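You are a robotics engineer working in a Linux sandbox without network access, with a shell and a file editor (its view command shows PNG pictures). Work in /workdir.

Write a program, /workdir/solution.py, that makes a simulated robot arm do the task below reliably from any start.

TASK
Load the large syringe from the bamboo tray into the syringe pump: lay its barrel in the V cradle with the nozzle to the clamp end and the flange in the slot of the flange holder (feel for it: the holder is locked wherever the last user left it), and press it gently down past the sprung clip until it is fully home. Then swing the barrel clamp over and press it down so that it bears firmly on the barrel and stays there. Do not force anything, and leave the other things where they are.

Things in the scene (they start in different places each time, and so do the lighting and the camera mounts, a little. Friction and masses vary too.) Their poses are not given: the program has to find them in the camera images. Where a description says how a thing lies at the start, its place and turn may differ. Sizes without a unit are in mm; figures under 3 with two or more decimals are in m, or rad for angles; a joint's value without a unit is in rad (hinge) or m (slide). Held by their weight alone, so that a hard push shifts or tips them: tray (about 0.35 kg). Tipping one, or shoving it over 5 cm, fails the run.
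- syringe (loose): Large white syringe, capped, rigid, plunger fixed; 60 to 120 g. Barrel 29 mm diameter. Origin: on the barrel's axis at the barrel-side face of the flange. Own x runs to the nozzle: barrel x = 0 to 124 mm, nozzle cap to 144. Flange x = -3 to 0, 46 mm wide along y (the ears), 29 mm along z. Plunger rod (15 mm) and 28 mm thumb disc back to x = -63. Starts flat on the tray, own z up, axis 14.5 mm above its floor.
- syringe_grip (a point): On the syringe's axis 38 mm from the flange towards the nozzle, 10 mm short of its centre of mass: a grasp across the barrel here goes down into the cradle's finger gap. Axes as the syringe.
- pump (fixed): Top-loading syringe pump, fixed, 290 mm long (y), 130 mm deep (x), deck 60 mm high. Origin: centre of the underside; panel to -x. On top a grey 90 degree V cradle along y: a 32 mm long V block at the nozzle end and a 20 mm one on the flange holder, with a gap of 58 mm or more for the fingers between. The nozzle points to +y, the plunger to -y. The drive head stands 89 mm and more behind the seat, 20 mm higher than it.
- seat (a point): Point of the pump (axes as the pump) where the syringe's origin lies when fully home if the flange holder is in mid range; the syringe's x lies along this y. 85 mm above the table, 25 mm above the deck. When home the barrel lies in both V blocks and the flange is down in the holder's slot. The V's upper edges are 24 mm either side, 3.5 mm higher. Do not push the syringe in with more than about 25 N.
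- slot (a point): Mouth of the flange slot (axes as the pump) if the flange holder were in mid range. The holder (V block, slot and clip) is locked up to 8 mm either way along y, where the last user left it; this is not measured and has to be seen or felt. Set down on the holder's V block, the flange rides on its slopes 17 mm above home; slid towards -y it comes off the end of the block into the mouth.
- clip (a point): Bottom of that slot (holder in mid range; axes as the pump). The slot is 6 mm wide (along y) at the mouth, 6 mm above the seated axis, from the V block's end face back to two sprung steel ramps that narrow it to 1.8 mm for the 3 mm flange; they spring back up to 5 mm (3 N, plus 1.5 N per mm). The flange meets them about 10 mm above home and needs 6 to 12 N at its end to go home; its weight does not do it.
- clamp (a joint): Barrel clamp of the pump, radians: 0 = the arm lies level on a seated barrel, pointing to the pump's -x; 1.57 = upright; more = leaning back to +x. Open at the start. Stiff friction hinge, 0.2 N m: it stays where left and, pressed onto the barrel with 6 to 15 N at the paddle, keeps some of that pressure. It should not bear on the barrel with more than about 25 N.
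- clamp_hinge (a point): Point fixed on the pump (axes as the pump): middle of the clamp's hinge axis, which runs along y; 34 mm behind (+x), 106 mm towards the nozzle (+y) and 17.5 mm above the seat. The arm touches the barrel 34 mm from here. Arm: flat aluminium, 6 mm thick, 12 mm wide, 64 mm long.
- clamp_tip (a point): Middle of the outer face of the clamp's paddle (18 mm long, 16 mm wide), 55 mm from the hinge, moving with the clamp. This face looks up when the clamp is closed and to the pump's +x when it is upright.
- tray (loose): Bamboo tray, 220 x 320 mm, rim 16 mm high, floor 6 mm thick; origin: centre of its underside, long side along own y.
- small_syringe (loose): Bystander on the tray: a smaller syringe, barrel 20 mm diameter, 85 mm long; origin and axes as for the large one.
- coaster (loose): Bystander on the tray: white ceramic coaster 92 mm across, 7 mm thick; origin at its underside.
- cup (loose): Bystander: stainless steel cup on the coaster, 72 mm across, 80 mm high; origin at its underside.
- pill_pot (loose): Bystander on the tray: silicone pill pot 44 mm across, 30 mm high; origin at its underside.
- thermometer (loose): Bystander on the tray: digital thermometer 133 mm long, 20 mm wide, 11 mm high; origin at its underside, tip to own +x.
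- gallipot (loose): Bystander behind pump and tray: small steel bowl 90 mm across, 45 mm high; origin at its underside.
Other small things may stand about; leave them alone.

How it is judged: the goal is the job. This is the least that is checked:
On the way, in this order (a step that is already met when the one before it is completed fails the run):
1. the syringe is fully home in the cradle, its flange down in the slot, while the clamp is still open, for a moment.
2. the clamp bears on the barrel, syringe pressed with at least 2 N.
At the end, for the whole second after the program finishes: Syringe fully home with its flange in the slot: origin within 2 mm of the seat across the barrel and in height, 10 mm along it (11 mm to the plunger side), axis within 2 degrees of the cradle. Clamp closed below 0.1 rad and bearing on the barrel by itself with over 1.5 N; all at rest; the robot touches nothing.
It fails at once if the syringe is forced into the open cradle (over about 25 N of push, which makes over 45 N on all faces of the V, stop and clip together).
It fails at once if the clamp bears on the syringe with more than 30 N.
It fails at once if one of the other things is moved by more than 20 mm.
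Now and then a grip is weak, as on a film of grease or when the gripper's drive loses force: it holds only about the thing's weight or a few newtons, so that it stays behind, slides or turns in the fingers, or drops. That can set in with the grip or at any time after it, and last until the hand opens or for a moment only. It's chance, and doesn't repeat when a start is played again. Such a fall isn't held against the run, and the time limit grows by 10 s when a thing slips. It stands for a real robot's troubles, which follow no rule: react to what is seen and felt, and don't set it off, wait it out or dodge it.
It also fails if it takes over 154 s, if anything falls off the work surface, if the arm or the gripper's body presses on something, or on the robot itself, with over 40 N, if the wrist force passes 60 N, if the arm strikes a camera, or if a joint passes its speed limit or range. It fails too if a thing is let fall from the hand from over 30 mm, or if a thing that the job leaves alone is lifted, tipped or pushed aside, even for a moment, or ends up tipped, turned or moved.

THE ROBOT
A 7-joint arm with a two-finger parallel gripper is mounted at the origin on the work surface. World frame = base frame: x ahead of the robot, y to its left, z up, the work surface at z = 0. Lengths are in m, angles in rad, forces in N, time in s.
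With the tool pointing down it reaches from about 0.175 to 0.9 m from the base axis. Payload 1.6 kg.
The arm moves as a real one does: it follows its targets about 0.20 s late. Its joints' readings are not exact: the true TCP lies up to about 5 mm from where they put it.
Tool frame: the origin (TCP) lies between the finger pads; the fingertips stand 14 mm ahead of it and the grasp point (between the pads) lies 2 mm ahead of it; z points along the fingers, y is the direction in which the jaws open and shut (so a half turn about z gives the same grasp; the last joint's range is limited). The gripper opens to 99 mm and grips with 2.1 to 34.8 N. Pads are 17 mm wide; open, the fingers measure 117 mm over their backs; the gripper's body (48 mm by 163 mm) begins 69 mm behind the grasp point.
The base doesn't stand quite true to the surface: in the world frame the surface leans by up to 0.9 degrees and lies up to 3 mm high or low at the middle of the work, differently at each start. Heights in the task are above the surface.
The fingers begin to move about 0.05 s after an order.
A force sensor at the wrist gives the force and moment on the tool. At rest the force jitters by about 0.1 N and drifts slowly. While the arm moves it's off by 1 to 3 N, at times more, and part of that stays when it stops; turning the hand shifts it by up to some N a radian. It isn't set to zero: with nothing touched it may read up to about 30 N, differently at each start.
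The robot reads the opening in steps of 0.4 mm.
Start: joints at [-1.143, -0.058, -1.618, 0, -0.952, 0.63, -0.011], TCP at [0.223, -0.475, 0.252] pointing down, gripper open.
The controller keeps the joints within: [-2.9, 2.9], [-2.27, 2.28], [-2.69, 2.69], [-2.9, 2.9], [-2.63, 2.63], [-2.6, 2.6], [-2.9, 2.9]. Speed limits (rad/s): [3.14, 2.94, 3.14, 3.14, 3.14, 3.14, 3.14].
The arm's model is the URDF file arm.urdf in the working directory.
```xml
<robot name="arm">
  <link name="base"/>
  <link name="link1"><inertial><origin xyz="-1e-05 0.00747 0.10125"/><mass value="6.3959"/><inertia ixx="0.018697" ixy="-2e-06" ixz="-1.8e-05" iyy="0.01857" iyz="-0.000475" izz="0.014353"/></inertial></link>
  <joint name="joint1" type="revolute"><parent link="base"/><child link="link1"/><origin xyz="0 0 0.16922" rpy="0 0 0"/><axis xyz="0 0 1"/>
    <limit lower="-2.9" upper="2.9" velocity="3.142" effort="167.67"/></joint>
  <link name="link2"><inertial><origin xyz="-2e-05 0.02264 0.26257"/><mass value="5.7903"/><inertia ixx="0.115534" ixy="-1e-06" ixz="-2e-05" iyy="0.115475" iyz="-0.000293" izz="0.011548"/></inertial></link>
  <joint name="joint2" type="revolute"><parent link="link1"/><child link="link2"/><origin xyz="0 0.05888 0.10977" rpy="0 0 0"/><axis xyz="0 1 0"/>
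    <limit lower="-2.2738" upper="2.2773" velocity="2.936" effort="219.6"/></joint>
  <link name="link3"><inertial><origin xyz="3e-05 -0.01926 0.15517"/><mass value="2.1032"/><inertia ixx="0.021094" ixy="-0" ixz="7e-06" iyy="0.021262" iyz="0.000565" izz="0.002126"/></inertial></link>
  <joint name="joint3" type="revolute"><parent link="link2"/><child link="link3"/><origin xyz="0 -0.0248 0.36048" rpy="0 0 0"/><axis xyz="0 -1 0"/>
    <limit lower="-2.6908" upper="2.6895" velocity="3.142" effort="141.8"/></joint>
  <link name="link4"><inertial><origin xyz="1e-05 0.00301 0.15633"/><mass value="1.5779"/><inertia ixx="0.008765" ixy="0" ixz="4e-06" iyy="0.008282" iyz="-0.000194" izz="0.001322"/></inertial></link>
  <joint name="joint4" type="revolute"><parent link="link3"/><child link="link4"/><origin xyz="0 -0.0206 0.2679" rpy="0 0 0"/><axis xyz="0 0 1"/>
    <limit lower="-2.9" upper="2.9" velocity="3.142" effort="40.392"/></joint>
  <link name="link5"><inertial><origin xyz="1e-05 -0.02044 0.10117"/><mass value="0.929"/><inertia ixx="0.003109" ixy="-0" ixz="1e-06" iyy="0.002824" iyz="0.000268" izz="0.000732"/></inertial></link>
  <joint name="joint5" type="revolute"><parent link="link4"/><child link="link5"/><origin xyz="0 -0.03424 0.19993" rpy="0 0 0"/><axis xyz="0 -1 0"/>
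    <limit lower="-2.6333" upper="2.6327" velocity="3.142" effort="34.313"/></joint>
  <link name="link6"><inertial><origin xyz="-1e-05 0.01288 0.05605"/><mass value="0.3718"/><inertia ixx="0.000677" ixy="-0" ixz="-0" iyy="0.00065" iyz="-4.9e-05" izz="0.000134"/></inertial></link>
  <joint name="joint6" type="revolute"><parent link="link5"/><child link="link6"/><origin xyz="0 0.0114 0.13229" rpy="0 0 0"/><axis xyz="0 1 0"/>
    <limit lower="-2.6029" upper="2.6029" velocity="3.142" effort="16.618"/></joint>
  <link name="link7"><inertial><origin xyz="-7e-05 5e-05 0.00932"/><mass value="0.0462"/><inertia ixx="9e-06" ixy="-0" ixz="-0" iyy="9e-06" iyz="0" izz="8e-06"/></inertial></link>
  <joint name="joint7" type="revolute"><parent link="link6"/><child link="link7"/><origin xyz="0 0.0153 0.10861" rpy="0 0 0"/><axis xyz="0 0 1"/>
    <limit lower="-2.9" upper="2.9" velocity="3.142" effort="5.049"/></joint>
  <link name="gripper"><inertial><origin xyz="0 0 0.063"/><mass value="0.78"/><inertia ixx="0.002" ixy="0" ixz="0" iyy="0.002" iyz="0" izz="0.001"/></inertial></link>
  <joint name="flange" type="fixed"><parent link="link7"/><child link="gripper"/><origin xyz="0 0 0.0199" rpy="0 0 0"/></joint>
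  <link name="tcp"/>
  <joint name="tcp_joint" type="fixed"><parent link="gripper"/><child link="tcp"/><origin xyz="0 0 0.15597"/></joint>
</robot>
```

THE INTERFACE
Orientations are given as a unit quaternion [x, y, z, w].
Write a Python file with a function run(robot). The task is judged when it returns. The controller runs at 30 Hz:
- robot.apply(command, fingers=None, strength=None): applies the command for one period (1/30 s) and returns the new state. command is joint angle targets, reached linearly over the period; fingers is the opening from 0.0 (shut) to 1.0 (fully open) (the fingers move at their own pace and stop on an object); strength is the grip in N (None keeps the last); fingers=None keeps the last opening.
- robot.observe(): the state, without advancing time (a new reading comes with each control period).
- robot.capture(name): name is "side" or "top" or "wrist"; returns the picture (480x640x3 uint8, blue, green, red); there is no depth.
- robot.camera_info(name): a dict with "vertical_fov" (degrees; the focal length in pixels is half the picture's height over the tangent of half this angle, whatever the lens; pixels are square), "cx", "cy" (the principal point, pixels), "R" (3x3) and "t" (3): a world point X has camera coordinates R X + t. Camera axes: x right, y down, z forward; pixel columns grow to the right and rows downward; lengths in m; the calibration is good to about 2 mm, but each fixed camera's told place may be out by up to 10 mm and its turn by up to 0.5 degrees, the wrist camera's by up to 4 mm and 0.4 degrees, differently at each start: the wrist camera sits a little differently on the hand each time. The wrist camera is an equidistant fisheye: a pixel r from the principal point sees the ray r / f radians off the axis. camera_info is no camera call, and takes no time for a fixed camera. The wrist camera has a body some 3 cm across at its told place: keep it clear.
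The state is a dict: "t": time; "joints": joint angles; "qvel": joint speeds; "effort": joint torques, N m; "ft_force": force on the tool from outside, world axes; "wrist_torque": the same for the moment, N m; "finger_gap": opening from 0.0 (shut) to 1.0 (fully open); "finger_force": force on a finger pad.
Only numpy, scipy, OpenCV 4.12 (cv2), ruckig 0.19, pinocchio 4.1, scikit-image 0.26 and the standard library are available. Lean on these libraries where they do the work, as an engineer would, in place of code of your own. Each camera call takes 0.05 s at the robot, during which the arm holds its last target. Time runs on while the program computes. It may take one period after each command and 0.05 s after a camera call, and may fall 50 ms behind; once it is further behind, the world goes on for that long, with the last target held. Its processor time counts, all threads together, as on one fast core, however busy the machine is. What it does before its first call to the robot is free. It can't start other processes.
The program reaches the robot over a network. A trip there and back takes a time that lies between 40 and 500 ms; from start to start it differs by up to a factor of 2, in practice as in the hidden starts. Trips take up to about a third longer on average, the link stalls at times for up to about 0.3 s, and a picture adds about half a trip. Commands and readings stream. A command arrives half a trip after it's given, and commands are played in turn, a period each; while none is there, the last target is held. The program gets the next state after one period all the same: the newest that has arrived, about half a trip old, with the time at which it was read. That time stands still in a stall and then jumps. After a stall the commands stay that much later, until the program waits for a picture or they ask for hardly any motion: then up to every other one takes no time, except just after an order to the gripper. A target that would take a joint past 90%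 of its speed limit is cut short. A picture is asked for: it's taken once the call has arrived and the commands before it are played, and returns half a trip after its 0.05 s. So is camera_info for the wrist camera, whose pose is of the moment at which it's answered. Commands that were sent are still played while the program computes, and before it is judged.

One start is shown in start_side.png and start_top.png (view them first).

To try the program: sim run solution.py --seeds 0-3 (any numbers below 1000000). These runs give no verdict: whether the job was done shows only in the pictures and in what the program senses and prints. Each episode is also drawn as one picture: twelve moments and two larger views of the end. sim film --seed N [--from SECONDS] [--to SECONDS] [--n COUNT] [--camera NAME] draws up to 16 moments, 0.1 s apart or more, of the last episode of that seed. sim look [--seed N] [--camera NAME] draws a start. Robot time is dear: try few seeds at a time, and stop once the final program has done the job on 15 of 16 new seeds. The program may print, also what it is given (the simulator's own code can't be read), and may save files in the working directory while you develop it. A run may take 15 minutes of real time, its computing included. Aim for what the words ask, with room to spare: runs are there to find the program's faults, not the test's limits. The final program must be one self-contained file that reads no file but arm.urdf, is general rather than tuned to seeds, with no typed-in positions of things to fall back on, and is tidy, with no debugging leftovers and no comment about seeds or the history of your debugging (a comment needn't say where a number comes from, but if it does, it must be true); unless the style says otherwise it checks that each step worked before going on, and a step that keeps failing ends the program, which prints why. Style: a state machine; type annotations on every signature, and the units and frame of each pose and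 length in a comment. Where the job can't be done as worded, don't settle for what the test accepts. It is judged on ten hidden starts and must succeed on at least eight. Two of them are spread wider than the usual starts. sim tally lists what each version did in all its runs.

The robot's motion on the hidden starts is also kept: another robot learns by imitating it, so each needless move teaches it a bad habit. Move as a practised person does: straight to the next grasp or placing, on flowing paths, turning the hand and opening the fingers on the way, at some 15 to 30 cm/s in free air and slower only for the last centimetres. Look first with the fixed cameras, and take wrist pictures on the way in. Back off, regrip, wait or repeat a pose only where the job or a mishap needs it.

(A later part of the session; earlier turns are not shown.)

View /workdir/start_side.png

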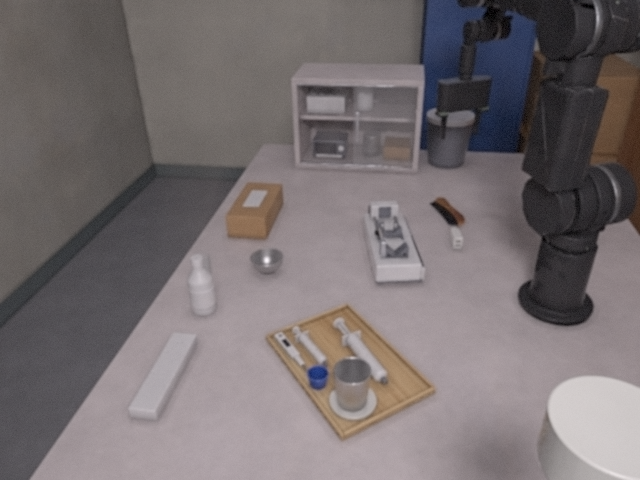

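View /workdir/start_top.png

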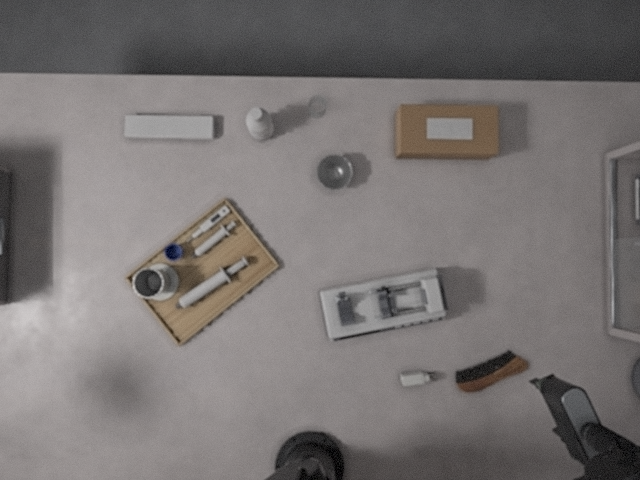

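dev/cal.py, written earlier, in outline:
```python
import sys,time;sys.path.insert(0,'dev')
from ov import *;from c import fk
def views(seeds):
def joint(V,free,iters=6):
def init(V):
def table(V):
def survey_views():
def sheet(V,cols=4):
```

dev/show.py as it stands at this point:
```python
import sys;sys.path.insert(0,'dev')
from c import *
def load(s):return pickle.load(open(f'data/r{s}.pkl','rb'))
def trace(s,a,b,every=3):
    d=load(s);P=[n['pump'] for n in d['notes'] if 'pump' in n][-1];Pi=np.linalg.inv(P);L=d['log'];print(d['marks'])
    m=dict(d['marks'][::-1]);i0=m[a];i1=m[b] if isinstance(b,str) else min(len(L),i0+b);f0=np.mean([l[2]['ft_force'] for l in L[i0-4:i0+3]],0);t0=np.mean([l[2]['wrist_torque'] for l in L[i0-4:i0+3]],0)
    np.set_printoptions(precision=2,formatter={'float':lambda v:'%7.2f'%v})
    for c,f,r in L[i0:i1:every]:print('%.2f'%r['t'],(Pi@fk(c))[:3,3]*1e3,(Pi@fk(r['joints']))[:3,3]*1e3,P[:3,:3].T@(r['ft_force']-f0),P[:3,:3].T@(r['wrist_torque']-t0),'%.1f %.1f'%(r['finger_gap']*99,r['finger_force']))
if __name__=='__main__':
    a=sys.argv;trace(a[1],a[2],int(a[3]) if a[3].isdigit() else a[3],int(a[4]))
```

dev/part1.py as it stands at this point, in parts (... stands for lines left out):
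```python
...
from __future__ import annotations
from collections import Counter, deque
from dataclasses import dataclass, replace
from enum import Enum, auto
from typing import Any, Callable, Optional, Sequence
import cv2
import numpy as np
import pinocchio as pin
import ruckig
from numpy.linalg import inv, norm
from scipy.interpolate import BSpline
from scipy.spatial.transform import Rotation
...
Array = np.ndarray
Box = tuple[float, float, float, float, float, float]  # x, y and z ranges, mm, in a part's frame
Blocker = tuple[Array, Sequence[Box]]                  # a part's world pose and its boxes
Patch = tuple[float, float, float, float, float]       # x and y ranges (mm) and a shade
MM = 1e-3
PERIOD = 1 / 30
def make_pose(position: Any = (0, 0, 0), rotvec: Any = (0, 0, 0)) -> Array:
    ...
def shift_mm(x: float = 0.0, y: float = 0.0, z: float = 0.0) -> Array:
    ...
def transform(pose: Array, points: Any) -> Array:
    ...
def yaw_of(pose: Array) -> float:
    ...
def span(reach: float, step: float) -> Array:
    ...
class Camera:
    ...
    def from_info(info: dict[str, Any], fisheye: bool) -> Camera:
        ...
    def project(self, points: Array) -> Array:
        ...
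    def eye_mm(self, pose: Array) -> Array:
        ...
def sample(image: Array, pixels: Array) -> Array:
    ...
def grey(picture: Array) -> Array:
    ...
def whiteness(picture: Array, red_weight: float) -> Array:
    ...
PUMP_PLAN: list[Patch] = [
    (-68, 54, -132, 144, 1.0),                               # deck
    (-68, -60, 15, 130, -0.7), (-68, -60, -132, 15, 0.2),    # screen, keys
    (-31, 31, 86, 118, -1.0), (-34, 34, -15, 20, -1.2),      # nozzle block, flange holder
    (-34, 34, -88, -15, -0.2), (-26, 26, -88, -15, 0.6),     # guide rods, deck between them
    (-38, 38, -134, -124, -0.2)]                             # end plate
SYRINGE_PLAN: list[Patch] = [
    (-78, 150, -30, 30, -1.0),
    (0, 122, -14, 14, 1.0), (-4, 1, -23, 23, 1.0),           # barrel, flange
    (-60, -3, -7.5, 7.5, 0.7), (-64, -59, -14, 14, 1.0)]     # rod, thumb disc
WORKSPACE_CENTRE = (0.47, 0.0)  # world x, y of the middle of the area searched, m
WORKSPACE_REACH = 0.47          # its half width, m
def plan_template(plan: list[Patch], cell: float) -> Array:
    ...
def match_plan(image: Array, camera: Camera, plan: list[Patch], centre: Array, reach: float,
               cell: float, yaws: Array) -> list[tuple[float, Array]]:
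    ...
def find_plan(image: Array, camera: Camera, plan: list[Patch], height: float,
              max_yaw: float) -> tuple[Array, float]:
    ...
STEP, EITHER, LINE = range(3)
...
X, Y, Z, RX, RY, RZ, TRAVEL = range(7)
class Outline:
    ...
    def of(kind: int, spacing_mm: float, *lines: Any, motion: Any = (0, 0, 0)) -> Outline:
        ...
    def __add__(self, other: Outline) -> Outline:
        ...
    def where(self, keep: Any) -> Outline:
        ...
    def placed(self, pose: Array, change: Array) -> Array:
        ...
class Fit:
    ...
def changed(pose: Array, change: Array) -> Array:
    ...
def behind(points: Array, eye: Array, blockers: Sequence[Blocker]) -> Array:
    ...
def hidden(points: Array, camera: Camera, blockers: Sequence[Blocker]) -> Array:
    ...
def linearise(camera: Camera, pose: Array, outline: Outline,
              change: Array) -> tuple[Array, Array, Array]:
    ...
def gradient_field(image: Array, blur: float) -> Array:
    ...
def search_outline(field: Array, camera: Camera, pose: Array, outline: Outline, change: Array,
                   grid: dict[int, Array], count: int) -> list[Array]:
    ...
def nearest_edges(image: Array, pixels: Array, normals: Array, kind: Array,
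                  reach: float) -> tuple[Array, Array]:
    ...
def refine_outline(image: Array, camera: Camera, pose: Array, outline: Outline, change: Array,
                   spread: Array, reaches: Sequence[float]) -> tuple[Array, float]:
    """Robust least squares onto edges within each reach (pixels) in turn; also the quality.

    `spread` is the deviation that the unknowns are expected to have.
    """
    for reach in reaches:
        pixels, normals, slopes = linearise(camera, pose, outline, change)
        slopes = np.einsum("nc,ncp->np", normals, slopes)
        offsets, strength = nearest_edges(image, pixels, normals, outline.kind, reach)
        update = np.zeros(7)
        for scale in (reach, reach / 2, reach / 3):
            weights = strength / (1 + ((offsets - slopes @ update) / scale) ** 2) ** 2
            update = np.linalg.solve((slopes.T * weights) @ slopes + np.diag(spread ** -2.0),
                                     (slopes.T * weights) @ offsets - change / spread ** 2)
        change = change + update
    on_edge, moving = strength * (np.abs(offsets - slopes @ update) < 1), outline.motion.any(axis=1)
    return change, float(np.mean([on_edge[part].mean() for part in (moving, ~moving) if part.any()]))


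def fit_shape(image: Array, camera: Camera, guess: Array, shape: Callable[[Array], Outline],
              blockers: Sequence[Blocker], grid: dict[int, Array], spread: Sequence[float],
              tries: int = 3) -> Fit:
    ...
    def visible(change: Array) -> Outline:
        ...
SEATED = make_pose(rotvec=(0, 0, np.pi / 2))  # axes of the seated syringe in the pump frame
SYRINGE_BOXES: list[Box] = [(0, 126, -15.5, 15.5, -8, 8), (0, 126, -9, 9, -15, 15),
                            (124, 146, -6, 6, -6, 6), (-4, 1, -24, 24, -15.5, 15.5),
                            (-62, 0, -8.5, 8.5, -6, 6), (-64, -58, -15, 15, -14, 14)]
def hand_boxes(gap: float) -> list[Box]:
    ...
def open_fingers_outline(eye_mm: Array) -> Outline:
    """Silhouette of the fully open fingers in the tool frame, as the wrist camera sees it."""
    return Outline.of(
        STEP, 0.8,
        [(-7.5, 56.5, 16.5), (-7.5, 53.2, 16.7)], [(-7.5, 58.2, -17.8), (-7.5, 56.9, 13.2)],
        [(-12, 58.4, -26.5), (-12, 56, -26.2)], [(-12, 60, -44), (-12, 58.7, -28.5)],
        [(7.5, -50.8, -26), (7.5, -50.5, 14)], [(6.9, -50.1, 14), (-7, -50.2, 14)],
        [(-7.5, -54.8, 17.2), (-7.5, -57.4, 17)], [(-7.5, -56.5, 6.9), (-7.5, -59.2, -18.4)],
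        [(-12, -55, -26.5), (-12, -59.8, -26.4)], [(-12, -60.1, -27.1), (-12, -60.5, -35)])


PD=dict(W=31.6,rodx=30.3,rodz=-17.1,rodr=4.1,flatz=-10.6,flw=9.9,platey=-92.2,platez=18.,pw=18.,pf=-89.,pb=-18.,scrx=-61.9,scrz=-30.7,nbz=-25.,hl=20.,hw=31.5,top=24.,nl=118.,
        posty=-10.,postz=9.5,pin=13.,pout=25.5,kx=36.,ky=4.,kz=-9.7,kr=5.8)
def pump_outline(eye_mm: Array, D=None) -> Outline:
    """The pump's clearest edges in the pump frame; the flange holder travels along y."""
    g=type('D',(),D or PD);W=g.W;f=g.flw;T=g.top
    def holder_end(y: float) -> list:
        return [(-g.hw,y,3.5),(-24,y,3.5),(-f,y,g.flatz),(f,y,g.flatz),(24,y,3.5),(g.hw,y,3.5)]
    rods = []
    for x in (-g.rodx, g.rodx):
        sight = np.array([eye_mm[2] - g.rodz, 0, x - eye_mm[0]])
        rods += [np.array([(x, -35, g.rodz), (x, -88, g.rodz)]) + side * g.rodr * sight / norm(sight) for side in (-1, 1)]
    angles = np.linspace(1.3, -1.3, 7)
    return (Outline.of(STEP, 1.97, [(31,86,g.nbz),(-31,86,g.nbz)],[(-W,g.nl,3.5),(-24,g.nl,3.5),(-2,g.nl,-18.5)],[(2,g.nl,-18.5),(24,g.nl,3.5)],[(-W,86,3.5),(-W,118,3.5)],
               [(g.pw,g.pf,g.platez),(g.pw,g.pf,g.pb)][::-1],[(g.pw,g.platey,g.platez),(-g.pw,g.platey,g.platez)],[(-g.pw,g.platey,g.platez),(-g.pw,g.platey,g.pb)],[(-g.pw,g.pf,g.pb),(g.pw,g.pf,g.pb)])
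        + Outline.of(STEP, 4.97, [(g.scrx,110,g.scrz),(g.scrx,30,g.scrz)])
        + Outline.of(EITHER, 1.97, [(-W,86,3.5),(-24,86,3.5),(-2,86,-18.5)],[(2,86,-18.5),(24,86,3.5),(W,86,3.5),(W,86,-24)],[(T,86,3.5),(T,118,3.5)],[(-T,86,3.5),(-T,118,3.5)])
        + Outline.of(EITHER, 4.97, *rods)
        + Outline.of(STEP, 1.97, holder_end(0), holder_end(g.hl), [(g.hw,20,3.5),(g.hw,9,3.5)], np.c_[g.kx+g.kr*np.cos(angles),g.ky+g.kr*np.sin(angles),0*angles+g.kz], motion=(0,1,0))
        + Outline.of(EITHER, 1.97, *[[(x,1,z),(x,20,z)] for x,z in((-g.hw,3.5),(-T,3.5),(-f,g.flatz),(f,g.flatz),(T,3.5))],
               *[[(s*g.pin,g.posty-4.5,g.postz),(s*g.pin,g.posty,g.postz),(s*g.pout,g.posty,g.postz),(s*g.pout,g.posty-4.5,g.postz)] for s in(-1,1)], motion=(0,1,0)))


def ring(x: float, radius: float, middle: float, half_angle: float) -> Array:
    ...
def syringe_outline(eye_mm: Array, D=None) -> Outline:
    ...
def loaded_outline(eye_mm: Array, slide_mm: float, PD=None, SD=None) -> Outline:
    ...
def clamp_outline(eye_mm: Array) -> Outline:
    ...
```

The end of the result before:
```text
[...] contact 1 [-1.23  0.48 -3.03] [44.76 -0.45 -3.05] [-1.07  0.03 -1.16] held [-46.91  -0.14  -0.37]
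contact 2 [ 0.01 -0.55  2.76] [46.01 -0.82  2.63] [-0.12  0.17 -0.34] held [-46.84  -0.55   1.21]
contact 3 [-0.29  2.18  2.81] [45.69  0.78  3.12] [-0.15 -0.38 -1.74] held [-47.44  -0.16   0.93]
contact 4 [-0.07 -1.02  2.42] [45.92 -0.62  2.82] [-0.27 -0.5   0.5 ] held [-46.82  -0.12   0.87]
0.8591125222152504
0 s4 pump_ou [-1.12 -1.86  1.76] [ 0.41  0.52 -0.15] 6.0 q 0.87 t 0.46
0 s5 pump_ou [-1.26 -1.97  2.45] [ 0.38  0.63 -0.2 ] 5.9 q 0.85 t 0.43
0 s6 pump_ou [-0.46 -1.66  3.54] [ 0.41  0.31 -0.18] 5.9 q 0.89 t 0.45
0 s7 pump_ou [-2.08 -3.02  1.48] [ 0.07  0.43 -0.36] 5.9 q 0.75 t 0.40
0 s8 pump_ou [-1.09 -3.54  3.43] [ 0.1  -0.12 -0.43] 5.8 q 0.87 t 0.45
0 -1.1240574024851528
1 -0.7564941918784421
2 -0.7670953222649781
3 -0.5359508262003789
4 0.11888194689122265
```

```bash
cd /workdir; cat > dev/t3.py <<'E'
from cal import *
D=dict(W=31.36,rodx=30.27,rodz=-16.69,rodr=4.01,flatz=-10.77,flw=9.46,platey=-91.75,platez=19.26,pw=18.09,pf=-89.00,pb=-20.29,scrx=-61.63,scrz=-31.69,nbz=-25.00,hl=19.68,hw=31.35,top=23.85,nl=118.00,posty=-10.37,postz=8.71,pin=13.23,pout=26.30,kx=36.35,ky=3.74,kz=-9.05,kr=6.28,r=14.38,ring0=22.01,pitch=10.10,disc=-63.00,discf=-59.28,discr=13.59,rodw=7.43,fw=22.80,fh=14.50,fb=-3.00,rr=14.19,ff=-0.62)
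sol.PD.update(D);sol.SD.update(D);ims=[]
for s in range(5):
    d=load(s)
    if s==0:
        n=[n for n in d['notes'] if 'pump' in n][0];P,sl=n['pump'],n['slide'];L=[(n['im'],Camera(**n['cam']),[(n['tool'],hand_boxes(n['gap']))],'') for n in d['notes'] if 'im' in n][3:]
    else:
        V=[v for v in views([s]) if v['shape'][0]=='p'];init(V);P=changed(V[0]['guess'],V[0]['x']);sl=V[0]['x'][6]
        F={f['pic']:f for f in d['fits'] if f['state'] in('inspect','verify') and f['shape'][0]=='s'};L=[(d['pics'][k][1],Camera(**f['cam']),f['bl'],f['state']) for k,f in F.items()]
    for im,cam,bl,st in L:
        home=P@make_pose((0,sl,0))@SEATED;r=span(4*MM,MM)
        fs=fit_shape(grey(im),cam,home,syringe_outline,bl,{X:r,Y:r,Z:span(6*MM,2*MM),RZ:np.radians(span(2,1))},(.01,.01,.01,.02,.1,.1,1))
        b2=bl+[(fs.pose,SYRINGE_BOXES)]
        fp=fit_shape(grey(im),cam,P,lambda e:(lambda o:replace(o,points=o.points+sl*o.motion,motion=0*o.motion))(pump_outline(e)),b2,{X:r,Y:r,Z:span(4*MM,2*MM)},(.003,.003,.003,.004,.004,.004,1))
        a=inv(home)@fs.pose;b=inv(P)@fp.pose;c=inv(fp.pose@make_pose((0,sl,0))@SEATED)@fs.pose
        print(s,st,'syr',a[:3,3]*1e3,np.degrees(tilts(a)),'%.2f'%fs.quality,'pump',b[:3,3]*1e3,'%.2f'%fp.quality,'rel',c[:3,3]*1e3)
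E
python dev/t3.py; python dev/show.py 1 insert inspect 6 | cut -c1-125;python dev/show.py 3 insert inspect 5
```

```text
0  syr [-0.19 -0.03  3.49] [-0.21 -0.08  0.22] 0.90 pump [-0.15 -0.02  2.22] 0.83 rel [-0.16 -0.19  1.26]
0  syr [0.67 0.41 2.62] [0.01 0.38 0.26] 0.84 pump [-1.58  0.54 -0.01] 0.69 rel [ 0.14 -1.18  2.62]
0  syr [-0.55  0.52  3.53] [-0.15  0.58  0.1 ] 0.85 pump [-0.49 -0.97  1.42] 0.70 rel [0.42 0.01 2.11]
0  syr [ 0.16 -0.16  3.68] [0.08 0.57 0.19] 0.84 pump [-0.58  0.01  0.64] 0.61 rel [ 0.15 -0.75  3.03]
1 inspect syr [ 1.36 -0.77  4.13] [0.15 1.89 1.01] 0.84 pump [-0.97  1.43  0.94] 0.66 rel [-0.07 -1.74  3.19]
1 inspect syr [1.57 0.35 2.16] [0.13 0.3  0.22] 0.87 pump [-0.93  1.29  1.11] 0.66 rel [ 0.28 -0.58  1.05]
1 inspect syr [1.56 0.42 1.99] [-0.18  0.27  0.24] 0.85 pump [-1.05  1.27  1.14] 0.62 rel [ 0.29 -0.63  0.85]
1 inspect syr [1.57 0.38 2.08] [-0.1   0.37  0.28] 0.85 pump [-0.89  1.3   1.1 ] 0.65 rel [ 0.28 -0.51  0.99]
1 inspect syr [1.55 0.43 2.03] [-0.07  0.29  0.2 ] 0.87 pump [-0.9   1.25  1.15] 0.64 rel [ 0.29 -0.47  0.89]
2 inspect syr [1.12 0.44 2.04] [ 0.44 -0.55  0.  ] 0.81 pump [-1.53  0.79 -0.09] 0.77 rel [ 0.33 -1.11  2.12]
2 inspect syr [1.1  0.24 2.65] [ 0.62 -0.15  0.29] 0.82 pump [-1.49  0.9   0.31] 0.78 rel [ 0.2  -1.26  2.33]
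2 inspect syr [1.05 0.17 2.91] [0.43 0.08 0.36] 0.78 pump [-1.73  0.75  0.14] 0.77 rel [ 0.3  -1.59  2.75]
2 inspect syr [1.01 0.04 3.11] [0.35 0.13 0.38] 0.80 pump [-1.7   0.78  0.18] 0.76 rel [ 0.23 -1.68  2.91]
2 inspect syr [1.1  0.13 3.01] [0.4  0.08 0.36] 0.80 pump [-1.67  0.96  0.33] 0.71 rel [ 0.14 -1.56  2.66]
3 inspect syr [1.6  1.6  1.87] [ 0.01 -0.24  0.11] 0.82 pump [-1.73  1.   -0.7 ] 0.78 rel [ 0.61 -0.14  2.55]
3 inspect syr [1.56 1.04 1.26] [ 0.25 -0.3   0.16] 0.80 pump [-2.08  1.18 -1.05] 0.84 rel [ 0.39 -1.05  2.3 ]
3 verify syr [ 0.7  -0.28  2.66] [-0.1   0.55  0.25] 0.76 pump [0.07 0.52 0.73] 0.70 rel [ 0.18 -0.22  1.93]
4 inspect syr [0.64 0.41 2.01] [ 0.47 -0.26  0.04] 0.77 pump [-0.9   0.49  0.93] 0.70 rel [ 0.16 -0.49  1.08]
4 inspect syr [0.67 0.43 2.12] [ 0.38 -0.29  0.06] 0.79 pump [-1.19  0.58  0.73] 0.72 rel [ 0.09 -0.76  1.4 ]
4 inspect syr [0.65 0.56 1.89] [ 0.49 -0.43 -0.02] 0.78 pump [-1.21  0.43  0.73] 0.74 rel [ 0.22 -0.65  1.16]
4 verify syr [-0.09 -0.61  3.73] [0.   0.68 0.22] 0.77 pump [ 0.14 -0.32  1.28] 0.64 rel [ 0.22 -0.46  2.46]
[('survey', 0), ('reach', 0), ('grasp', 106), ('carry', 166), ('aim', 240), ('insert', 249), ('inspect', 548), ('push_home', 
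12.11 [ -51.70   65.63   71.43] [ -51.66   65.65   71.53] [   0.59    0.39   -0.86] [   0.03   -0.01    0.01] 28.7 7.9
12.31 [ -46.33   63.39   69.85] [ -51.69   65.63   71.47] [   0.78    0.67   -0.75] [   0.03   -0.02   -0.00] 28.7 7.9
12.51 [ -24.77   54.42   61.30] [ -51.70   65.63   71.45] [   0.76    0.52   -0.66] [   0.03   -0.00    0.01] 28.7 7.9
12.71 [  -3.48   45.57   43.30] [ -51.71   65.63   71.44] [   0.85    0.39   -0.34] [   0.03   -0.01   -0.00] 28.7 7.9
12.91 [   0.50   43.91   30.26] [ -50.30   64.75   70.63] [   1.05    0.74   -0.56] [   0.04    0.01   -0.01] 28.7 7.9
13.11 [   0.54   43.89   27.79] [ -36.27   58.28   66.94] [   0.68    2.53    0.52] [   0.03    0.01   -0.00] 28.7 7.9
13.31 [   0.54   43.89   25.79] [ -14.04   49.11   52.88] [   2.63    1.48   -0.83] [   0.01   -0.02   -0.00] 28.7 7.9
13.50 [   0.54   43.89   23.79] [  -2.95   44.90   35.05] [   0.18    0.81   -1.49] [   0.01   -0.01   -0.00] 28.7 7.9
13.71 [   0.54   43.89   21.79] [   0.29   43.76   30.28] [   0.59    0.50   -0.96] [   0.02    0.00   -0.00] 28.7 7.9
13.90 [   0.54   43.89   19.79] [   0.78   43.67   28.18] [   1.04    0.55   -0.68] [   0.01   -0.00   -0.00] 28.7 7.9
14.11 [   0.54   43.89   17.79] [   0.58   43.84   25.17] [   0.81    0.44   -0.50] [   0.02   -0.00   -0.00] 28.7 7.9
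14.30 [   0.54   43.89   15.79] [   0.56   43.87   23.04] [   0.90    0.60   -0.56] [   0.01   -0.01   -0.01] 28.7 7.9
14.51 [   0.54   44.13   13.79] [   0.52   43.98   20.89] [   0.73    1.36   -1.04] [   0.07    0.01   -0.00] 28.7 7.9
14.71 [   0.54   44.61   11.79] [   0.55   43.94   18.87] [   0.77    0.95   -0.74] [   0.04    0.00    0.00] 28.7 7.9
14.91 [   0.54   45.09    9.79] [   0.55   43.93   16.94] [   0.73    0.97    0.15] [   0.12   -0.00    0.01] 28.7 7.9
15.11 [   0.54   45.09    7.79] [   0.54   44.02   14.92] [   0.59    0.80   -0.09] [   0.14    0.01    0.00] 28.7 7.9
15.31 [   0.54   45.09    5.79] [   0.66   44.25   13.03] [   0.35    0.65    0.25] [  -0.00    0.07    0.01] 28.7 7.9
15.51 [   0.54   45.09    4.46] [   0.66   44.75   10.96] [   0.82    0.77    0.81] [   0.00    0.02    0.01] 28.7 7.9
15.71 [   0.54   45.09    4.46] [   0.66   45.01    8.94] [   0.32    0.67    0.34] [   0.02   -0.01    0.00] 28.7 7.9
15.91 [   0.54   45.09    4.46] [   0.66   45.03    6.91] [   1.01    0.75    0.47] [   0.02   -0.05    0.01] 28.7 7.9
16.11 [   0.55   45.09    3.86] [   0.74   45.00    5.49] [  -0.04    0.58    4.54] [   0.14    0.06    0.05] 28.3 25.0
16.31 [   0.56   45.09    3.38] [   0.80   44.95    5.11] [   0.11    0.87    5.59] [   0.14    0.10    0.07] 28.3 25.0
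16.51 [   0.57   45.09    3.33] [   0.80   44.95    5.11] [   0.08    0.79    5.55] [   0.13    0.12    0.08] 28.3 25.0
16.70 [   0.58   45.09    3.13] [   0.82   44.93    4.99] [  -0.17    0.96    5.79] [   0.15    0.12    0.09] 28.3 25.0
16.90 [   0.59   45.08    2.65] [   0.91   44.87    4.48] [  -0.10    0.42    6.89] [   0.10    0.20    0.13] 28.3 25.0
17.10 [   0.59   45.08    2.41] [   0.93   44.85    4.31] [  -0.42    0.55    7.21] [   0.11    0.22    0.13] 28.3 25.0
17.31 [   0.58   45.08    2.27] [   0.94   44.85    4.23] [  -0.41    0.44    7.27] [   0.10    0.22    0.14] 28.3 25.0
17.50 [   0.57   45.08    2.02] [   0.99   44.81    3.96] [  -0.56    0.29    7.81] [   0.11    0.26    0.15] 28.3 25.0
17.71 [   0.56   45.08    1.72] [   1.03   44.78    3.68] [  -0.86    0.12    8.42] [   0.09    0.30    0.16] 28.3 25.0
17.91 [   0.54   45.08    1.62] [   1.04   44.77    3.58] [  -0.82    0.04    8.86] [   0.09    0.32    0.18] 28.3 25.0
18.11 [   0.52   45.08    1.49] [   1.06   44.75    3.43] [  -0.77    0.12    8.93] [   0.08    0.32    0.19] 28.3 25.0
18.31 [   0.50   45.08    1.31] [   1.09   44.73    3.28] [  -1.14   -0.19   10.04] [   0.10    0.37    0.19] 28.3 25.0
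18.51 [   0.47   45.08    1.20] [   1.10   44.73    3.23] [  -1.55   -0.07   10.89] [   0.12    0.41    0.19] 28.3 25.0
18.71 [   0.44   45.07    0.98] [   1.12   44.70    2.93] [  -0.98   -1.00    8.29] [   0.04    0.26    0.21] 28.3 25.0
18.91 [   0.42   45.07    0.54] [   1.15   44.68    2.68] [  -0.95   -0.76    9.03] [   0.04    0.30    0.22] 28.3 25.0
19.11 [   0.39   45.07    0.44] [   1.16   44.68    2.64] [  -1.34   -0.77    8.76] [   0.04    0.30    0.22] 28.3 25.0
19.31 [   0.37   45.07    0.20] [   1.19   44.65    2.47] [  -0.89   -1.01    9.54] [   0.03    0.32    0.15] 28.3 25.0
19.50 [   0.34   45.07   -0.06] [   1.29   44.61    1.98] [   0.27   -0.44    6.78] [   0.04    0.09    0.11] 28.3 25.0
19.70 [   0.37   45.06   -0.79] [   1.38   44.56    1.50] [   0.81   -0.48    6.51] [   0.12    0.00    0.15] 28.3 25.0
19.90 [   0.40   45.06   -0.90] [   1.42   44.54    1.35] [   0.67   -0.10    5.92] [   0.12   -0.01    0.10] 28.3 25.0
20.11 [   0.43   45.06   -1.10] [   1.45   44.52    1.16] [   0.92   -0.16    6.17] [   0.11   -0.03    0.12] 28.3 25.0
20.31 [   0.46   45.06   -1.64] [   1.54   44.45    0.54] [   0.97   -0.45    6.21] [   0.09   -0.05    0.13] 28.3 25.0
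20.51 [   0.50   45.06   -2.02] [   1.58   44.42    0.25] [   1.33   -0.52    6.00] [   0.05   -0.06    0.11] 28.3 25.0
20.71 [   0.55   45.06   -2.31] [   1.62   44.40   -0.05] [   1.58   -0.53    5.34] [   0.09   -0.09    0.13] 28.3 25.0
20.91 [   0.60   45.05   -2.57] [   1.67   44.38   -0.35] [   1.15   -0.66    5.30] [   0.09   -0.10    0.11] 28.3 25.0
21.11 [   0.65   45.05   -3.15] [   1.72   44.33   -0.97] [   1.77   -0.96    4.82] [   0.01   -0.17    0.11] 28.3 25.0
21.31 [   0.71   45.05   -3.67] [   1.73   44.31   -1.41] [   2.04   -1.79    5.79] [  -0.12   -0.22    0.10] 28.3 25.0
21.51 [   0.78   45.05   -3.87] [   1.75   44.29   -1.65] [   1.87   -1.71    5.18] [  -0.14   -0.20    0.11] 28.3 25.0
21.71 [   0.85   45.05   -4.21] [   1.79   44.27   -2.03] [   1.85   -1.50    5.91] [  -0.11   -0.20    0.11] 28.3 25.0
21.91 [   0.91   45.05   -4.21] [   1.85   44.24   -2.28] [   1.35   -0.83    9.67] [   0.02   -0.09    0.13] 28.3 25.0
[('survey', 0), ('reach', 0), ('grasp', 114), ('carry', 170), ('aim', 245), ('insert', 254), ('inspect', 455), ('push_home', 527), ('inspect', 667), ('clamp', 725), ('verify', 876)]
11.42 [ -52.60   56.97   77.63] [ -52.55   57.04   77.78] [   0.26    0.17    0.49] [   0.03   -0.00    0.01] 28.3 25.0
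11.58 [ -49.07   56.24   76.20] [ -52.59   56.99   77.70] [  -0.10    0.48    0.53] [   0.03   -0.00   -0.00] 28.3 25.0
11.75 [ -33.53   53.02   68.95] [ -52.60   56.97   77.67] [   0.01    0.20    0.34] [   0.02    0.00   -0.01] 28.3 25.0
11.92 [ -12.65   48.73   54.59] [ -52.59   56.97   77.62] [   0.39    0.39    0.57] [   0.02    0.00    0.00] 28.3 25.0
12.08 [  -1.17   46.45   37.12] [ -50.82   56.43   76.54] [  -0.49    0.59    0.47] [   0.02    0.03    0.00] 28.3 25.0
12.24 [  -0.00   46.27   29.55] [ -39.67   53.97   72.82] [  -0.43    0.50    2.03] [   0.03    0.03    0.01] 28.3 25.0
12.42 [  -0.00   46.28   27.74] [ -20.28   50.02   60.09] [   0.84    1.11    0.06] [   0.02   -0.01   -0.00] 28.3 25.0
12.58 [  -0.01   46.30   26.08] [  -6.21   47.12   42.81] [   0.44    0.52   -0.55] [   0.01   -0.03   -0.00] 28.3 25.0
12.74 [  -0.03   46.31   24.41] [  -1.82   46.46   32.37] [   0.52    0.55    0.09] [   0.01   -0.00    0.00] 28.3 25.0
12.92 [  -0.04   46.33   22.74] [   0.12   46.21   30.03] [   0.90    0.64    0.58] [   0.01    0.00    0.01] 28.3 25.0
13.08 [  -0.05   46.35   21.08] [   0.31   46.23   27.96] [   0.12    0.12    0.57] [   0.02    0.02    0.00] 28.3 25.0
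13.25 [  -0.06   46.36   19.41] [   0.08   46.30   25.54] [  -0.03    0.08    0.45] [   0.02    0.01   -0.01] 28.3 25.0
13.41 [  -0.07   46.38   17.74] [   0.01   46.37   23.70] [   0.17    0.30    0.83] [   0.08    0.01    0.01] 28.3 25.0
13.57 [  -0.09   46.39   16.08] [   0.01   46.68   22.09] [  -0.36    2.56    1.43] [   0.36   -0.00    0.04] 28.3 25.0
13.75 [  -0.09   46.49   14.41] [   0.03   46.83   20.40] [  -0.13    3.33    3.32] [   0.58    0.02    0.05] 28.3 25.0
13.91 [  -0.09   46.91   12.75] [   0.01   46.85   18.74] [   0.20    4.51    3.28] [   0.69    0.00    0.07] 28.3 25.0
14.08 [  -0.09   47.16   11.75] [  -0.02   46.88   16.95] [  -0.74    5.56    3.94] [   0.82    0.01    0.08] 28.3 25.0
14.25 [  -0.10   47.16   11.75] [  -0.07   46.90   15.30] [  -0.29    6.25    4.06] [   0.95   -0.00    0.08] 28.3 25.0
14.40 [  -0.09   47.16   11.75] [  -0.12   47.06   13.86] [  -0.23    6.35    4.54] [   1.01    0.02    0.09] 28.3 25.0
14.58 [  -0.10   47.16   11.10] [  -0.18   47.45   12.28] [  -0.09    6.57    4.87] [   1.04    0.00    0.09] 28.3 25.0
14.74 [  -0.10   47.17   10.20] [  -0.20   47.56   11.92] [  -0.40    6.95    4.32] [   1.07    0.01    0.10] 28.3 25.0
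14.91 [  -0.11   47.17   10.12] [  -0.20   47.56   11.87] [  -0.30    6.85    4.43] [   1.08    0.02    0.10] 28.3 25.0
15.08 [  -0.11   47.17    9.94] [  -0.18   47.57   11.61] [  -0.75    6.76    5.09] [   1.05    0.05    0.08] 28.3 25.0
15.24 [  -0.13   47.17    9.23] [  -0.16   47.57   10.96] [  -1.05    7.01    6.13] [   1.03    0.06    0.08] 28.3 25.0
15.41 [  -0.14   47.18    8.83] [  -0.15   47.58   10.63] [  -0.87    7.04    6.52] [   1.03    0.07    0.08] 28.3 25.0
15.58 [  -0.16   47.18    8.73] [  -0.14   47.58   10.52] [  -0.96    7.43    6.64] [   1.02    0.10    0.06] 28.3 25.0
15.75 [  -0.18   47.18    8.39] [  -0.21   47.60   10.06] [  -0.91    7.00    6.70] [   1.02    0.13    0.06] 28.3 25.0
15.92 [  -0.20   47.19    7.76] [  -0.37   47.63    9.45] [  -1.03    7.03    6.35] [   1.03    0.13    0.07] 28.3 25.0
16.08 [  -0.22   47.19    7.47] [  -0.36   47.63    9.29] [  -1.19    7.23    7.14] [   1.03    0.16    0.06] 28.3 25.0
16.25 [  -0.24   47.19    6.84] [  -0.09   47.62    8.17] [   1.46    6.60    1.70] [   1.20   -0.21    0.17] 28.3 25.0
16.42 [  -0.25   47.20    6.02] [  -0.07   47.63    7.77] [   0.49    6.80    2.36] [   1.19   -0.16    0.15] 28.3 25.0
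16.57 [  -0.23   47.20    5.63] [  -0.20   47.65    7.38] [   0.85    6.53    2.00] [   1.16   -0.14    0.16] 28.3 25.0
16.75 [  -0.23   47.20    5.20] [  -0.35   47.67    6.90] [   0.70    6.14    1.90] [   1.10   -0.08    0.15] 28.3 25.0
16.92 [  -0.24   47.21    4.45] [  -0.41   47.69    6.21] [  -0.14    6.83    4.81] [   1.13    0.03    0.17] 28.3 25.0
17.08 [  -0.23   47.21    4.32] [  -0.36   47.68    6.12] [  -0.35    6.99    6.39] [   1.14    0.12    0.18] 28.3 25.0
17.25 [  -0.24   47.21    4.18] [  -0.23   47.65    5.98] [  -0.90    6.68    7.45] [   1.16    0.18    0.25] 28.3 25.1
17.42 [  -0.25   47.21    3.97] [  -0.03   47.60    5.74] [  -1.06    6.11   10.04] [   1.09    0.27    0.35] 28.3 25.1
17.58 [  -0.28   47.21    3.83] [   0.06   47.58    5.65] [  -1.60    6.01   10.91] [   1.06    0.33    0.40] 28.3 25.1
17.74 [  -0.31   47.21    3.75] [   0.09   47.57    5.60] [  -1.81    6.41   11.38] [   1.05    0.35    0.40] 28.3 25.1
17.92 [  -0.35   47.22    3.59] [   0.13   47.56    5.56] [  -1.58    6.03   11.94] [   1.04    0.37    0.43] 28.3 25.2
18.07 [  -0.39   47.22    3.41] [   0.17   47.55    5.51] [  -1.89    5.83   13.10] [   1.04    0.41    0.45] 28.3 25.2
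```

```bash
cd /workdir; cat > dev/ba2.py <<'E'
from cal import *
import copy,cal
def vec(T):return np.r_[T[:3,3],pin.log3(T[:3,:3])]
def gather(seeds):
    V=[]
    for s in seeds:
        d=load(s);W=views([s]);
        if [m[0] for m in d['marks']].count('aim')!=1:continue
        init(W);pu=[v for v in W if v['shape'][0]=='p'][0];P=changed(pu['guess'],pu['x'])
        F={f['pic']:f for f in d['fits'] if f['state'] in('inspect','verify')};ks=list(F)
        if 'push_home' in [m[0] for m in d['marks']]:ks=ks[1:]
        ks=[k for k in ks if F[k]['state']=='inspect'][:1]+[k for k in ks if F[k]['state']=='verify'][:1]
        r=span(3*MM,MM)
        L=[dict(seed=s,state=F[k]['state'],im=d['pics'][k][1],g=grey(d['pics'][k][1]),cam=Camera(**F[k]['cam']),bl=F[k]['bl'][:1],shape='loaded',slide=pu['x'][6]/MM,guess=P,grid={X:r,Y:r,Z:span(4*MM,2*MM),6:span(4*MM,2*MM)},spread=(.003,.003,.003,.004,.004,.004,.01)) for k in ks]
        init(L);V+=W+L
        m=dict(d['marks'][::-1]);pu['contact']=fk(d['log'][m['inspect']-1][2]['joints']);pu['grasp']=fk(d['log'][m['carry']-1][2]['joints'])
        pu['clean']=min(l[2]['finger_force'] for l in d['log'][m['carry']+2:m['inspect']])>20 and s not in BAD
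    return V
BAD=[]
def constraints(V,show=False):
    R=[]
    for s in sorted({v['seed'] for v in V}):
        W=[v for v in V if v['seed']==s];pose=lambda v:changed(v['guess'],v['x'])
        if s==0:
            for v in W[1:4]:R.append(vec(inv(pose(W[0]))@pose(v))/[1e-3,1e-3,8e-4,.003,.003,.003])
            for v in W[1:]:R.append([(v['x'][6]-W[0]['x'][6])/1e-4])
            continue
        pu=[v for v in W if v['shape'][0]=='p'][0];he=[v for v in W if v['shape'][0]=='s' and v['state']=='aim'][0];ly=[v for v in W if v['state']=='reach'][-1]
        held=inv(he['bl'][0][0])@pose(he);o=[]
        if pu['clean']:
            c=vec(inv(pose(pu)@make_pose((0,pu['x'][6],0))@SEATED)@pu['contact']@held@shift_mm(46));c[0]-=.046;R.append([c[2]/2e-4]);o+=['contact',c[:3]*1e3]
            c=vec(inv(pose(ly)@shift_mm(46))@pu['grasp']@held@shift_mm(46));R.append([c[0]/6e-4,c[2]/4e-4]);o+=['grasp',c[:3]*1e3]
        for v in W:
            if v['shape']=='loaded':
                v['slide']=pu['x'][6]/MM;c=vec(inv(pose(pu))@pose(v));R.append(c/[5e-4,5e-4,4e-4,.002,.002,.002]);R.append([v['x'][6]/1e-4]);o+=[v['state'],c[:3]*1e3,'%.1f q%.2f'%(v['x'][6]*1e3,v['q'])]
        if show:print(s,*o)
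    return np.concatenate(R)
def joint2(V,free,iters=8):
    D={**sol.PD,**sol.SD,'foc':0.};D0=dict(D)
    for it in range(iters):
        nv=len(V);A=np.zeros((7*nv+len(free),)*2);b=np.zeros(len(A));c0=constraints(V);C=np.zeros((len(c0),len(A)))
        for k,v in enumerate(V):
            for j in range(7):v['x'][j]+=1e-6;C[:,7*k+j]=(constraints(V)-c0)/1e-6;v['x'][j]-=1e-6
        constraints(V);A+=4*C.T@C;b-=4*C.T@c0
        for k,v in enumerate(V):
            P,x,sp=v['guess'],v['x'],np.array(v['spread']);cm=lambda D:replace(v['cam'],focal=v['cam'].focal*(1+D['foc']/100));cam=cm(D)
            eye=cam.eye_mm(changed(P,x));bd=lambda D:(loaded_outline(eye,v['slide'],D,D) if v['shape']=='loaded' else getattr(sol,v['shape'])(eye,D))
            full=bd(D);keep=~hidden(full.placed(P,x),cam,v['bl']);o=full.where(keep);reach=4 if it<4 else 2.5
            px,n,J=linearise(cam,P,o,x);J=np.einsum('nc,ncp->np',n,J);off,st=nearest_edges(cv2.GaussianBlur(v['g'],(0,0),.6),px,n,o.kind,reach)
            def dd(f):
                E={**D,f:D[f]+1e-6};q=bd(E)
                return ((cm(E).project(q.where(keep).placed(P,x))-px)*n).sum(1)/1e-6 if len(q.kind)==len(keep) else 0*off
            JD=np.array([dd(f) for f in free]).T
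            w=st/(1+(off/(reach/2))**2)**2;F=np.c_[J,JD];idx=np.r_[7*k:7*k+7,7*nv:len(A)]
            A[np.ix_(idx,idx)]+=F.T@(w[:,None]*F);b[idx]+=F.T@(w*off);A[7*k:7*k+7,7*k:7*k+7]+=np.diag(sp**-2.);b[7*k:7*k+7]-=x/sp**2
            v['q']=np.mean(st*(abs(off)<1))
        for j,f in enumerate(free):A[7*nv+j,7*nv+j]+=.5;b[7*nv+j]-=.5*(D[f]-D0[f])
        dx=np.linalg.solve(A,b)
        for k,v in enumerate(V):v['x']=v['x']+dx[7*k:7*k+7]
        for j,f in enumerate(free):D[f]+=dx[7*nv+j]
    print('dict('+','.join('%s=%.2f'%kv for kv in D.items())+')');print(np.mean([v['q'] for v in V]));constraints(V,True);return D
if __name__=='__main__':
    S=survey_views();init(S);V=gather([1,2,3,4])+S;constraints(V,True)
    for fix in [('foc',),()]:
        W=copy.deepcopy(V);D=joint2(W,[k for k in {**sol.PD,**sol.SD,'foc':0} if k not in('fh','fb')+fix],12)
E
python - <<'E'
import re
s=open('dev/part1.py').read()
s=re.sub(r"PD=dict\(.*?kr=5.8\)","PD=dict(W=31.36,rodx=30.27,rodz=-16.69,rodr=4.01,flatz=-10.77,flw=9.46,platey=-91.75,platez=19.26,pw=18.09,pf=-89.00,pb=-20.29,scrx=-61.63,scrz=-31.69,nbz=-25.00,hl=19.68,hw=31.35,top=23.85,nl=118.00,posty=-10.37,postz=8.71,pin=13.23,pout=26.30,kx=36.35,ky=3.74,kz=-9.05,kr=6.28,vz=3.5,hz=3.5,h0=0.,vb=-18.5)",s,flags=re.S)
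s=re.sub(r"SD=dict\(.*?\)","SD=dict(r=14.38,ring0=22.01,pitch=10.10,disc=-63.00,discf=-59.28,discr=13.59,rodw=7.43,fw=22.80,fh=14.50,fb=-3.00,rr=14.19,ff=-0.62)",s)
a=s.index('def pump_outline');b=s.index('def ring');t=s[a:b]
t=t.replace('y,3.5','y,g.hz').replace('20,3.5','20,g.hz').replace('9,3.5','9,g.hz').replace('hw,3.5','hw,g.hz').replace('T,3.5','T,g.hz').replace('3.5)','g.vz)').replace('-18.5','g.vb').replace('holder_end(0)','holder_end(g.h0)').replace('-24,','-T,').replace('(24,','(T,')
open('dev/part1.py','w').write(s[:a]+t+s[b:])
E
cat dev/part1.py dev/part2.py > dev/sol.py; time python dev/ba2.py
```

```text
1 inspect [-0.73  1.46  1.21] 0.9 q0.76
2 contact [-0.27 -0.81  3.69] grasp [-0.84 -0.01  2.42] inspect [-0.63  1.1   1.74] 0.4 q0.75
3 contact [-0.6   0.77  4.19] grasp [-0.81  0.    2.02] inspect [-1.07  1.44  0.49] 0.8 q0.79 verify [0.16 0.62 1.16] 1.0 q0.72
4 contact [-0.33 -0.61  3.91] grasp [-0.52 -0.17  1.84] inspect [-0.64  0.64  1.6 ] 0.3 q0.77 verify [ 0.4  -0.11  2.3 ] 0.7 q0.70
dict(W=31.48,rodx=30.28,rodz=-17.24,rodr=3.99,flatz=-11.42,flw=9.47,platey=-91.40,platez=20.24,pw=18.30,pf=-89.55,pb=-21.67,scrx=-61.58,scrz=-30.64,nbz=-27.14,hl=19.70,hw=31.46,top=23.87,nl=117.73,posty=-10.33,postz=8.46,pin=13.21,pout=26.34,kx=36.37,ky=3.68,kz=-9.36,kr=6.20,vz=2.93,hz=2.73,h0=0.03,vb=-19.87,r=14.59,ring0=22.19,pitch=10.10,disc=-63.69,discf=-60.21,discr=13.95,rodw=7.52,fw=23.12,fh=14.50,fb=-3.00,rr=15.18,ff=-0.44,foc=0.00)
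0.8296509564202524
1 inspect [-0.85  1.3   0.12] 0.0 q0.75
2 contact [ 0.31 -0.59  0.01] grasp [-0.07  0.44  0.35] inspect [-1.03  1.03  0.29] -0.0 q0.81
3 contact [0.01 1.02 0.08] grasp [-0.36  0.41  0.24] inspect [-0.93  1.31  0.06] 0.0 q0.78 verify [ 0.12  0.61 -0.06] 0.0 q0.71
4 contact [ 0.21 -0.4  -0.01] grasp [-0.15  0.12  0.38] inspect [-0.9   0.56  0.27] -0.0 q0.78 verify [ 0.12 -0.15  0.09] 0.0 q0.73
dict(W=31.46,rodx=30.28,rodz=-16.83,rodr=3.98,flatz=-11.12,flw=9.46,platey=-91.14,platez=20.54,pw=18.31,pf=-89.47,pb=-21.32,scrx=-61.57,scrz=-29.80,nbz=-26.45,hl=19.67,hw=31.42,top=23.83,nl=117.82,posty=-10.31,postz=8.58,pin=13.21,pout=26.34,kx=36.46,ky=3.67,kz=-9.28,kr=6.19,vz=3.33,hz=3.03,h0=0.02,vb=-19.26,r=14.59,ring0=22.19,pitch=10.13,disc=-63.49,discf=-59.96,discr=14.02,rodw=7.53,fw=23.07,fh=14.50,fb=-3.00,rr=14.78,ff=-0.45,foc=-1.32)
0.835649203016902
1 inspect [-0.9   1.21  0.17] 0.0 q0.77
2 contact [ 0.51 -0.7  -0.04] grasp [0.02 0.25 0.27] inspect [-1.06  0.93  0.45] 0.0 q0.83
3 contact [0.24 0.9  0.07] grasp [-0.17  0.31  0.15] inspect [-1.09  1.27  0.09] 0.0 q0.79 verify [ 0.08  0.54 -0.03] 0.0 q0.73
4 contact [ 0.41 -0.54 -0.04] grasp [0.03 0.01 0.27] inspect [-1.03  0.5   0.34] -0.0 q0.81 verify [ 0.16 -0.23  0.14] 0.0 q0.73

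real	0m40.633s
user	1m31.445s
sys	0m0.257s
```

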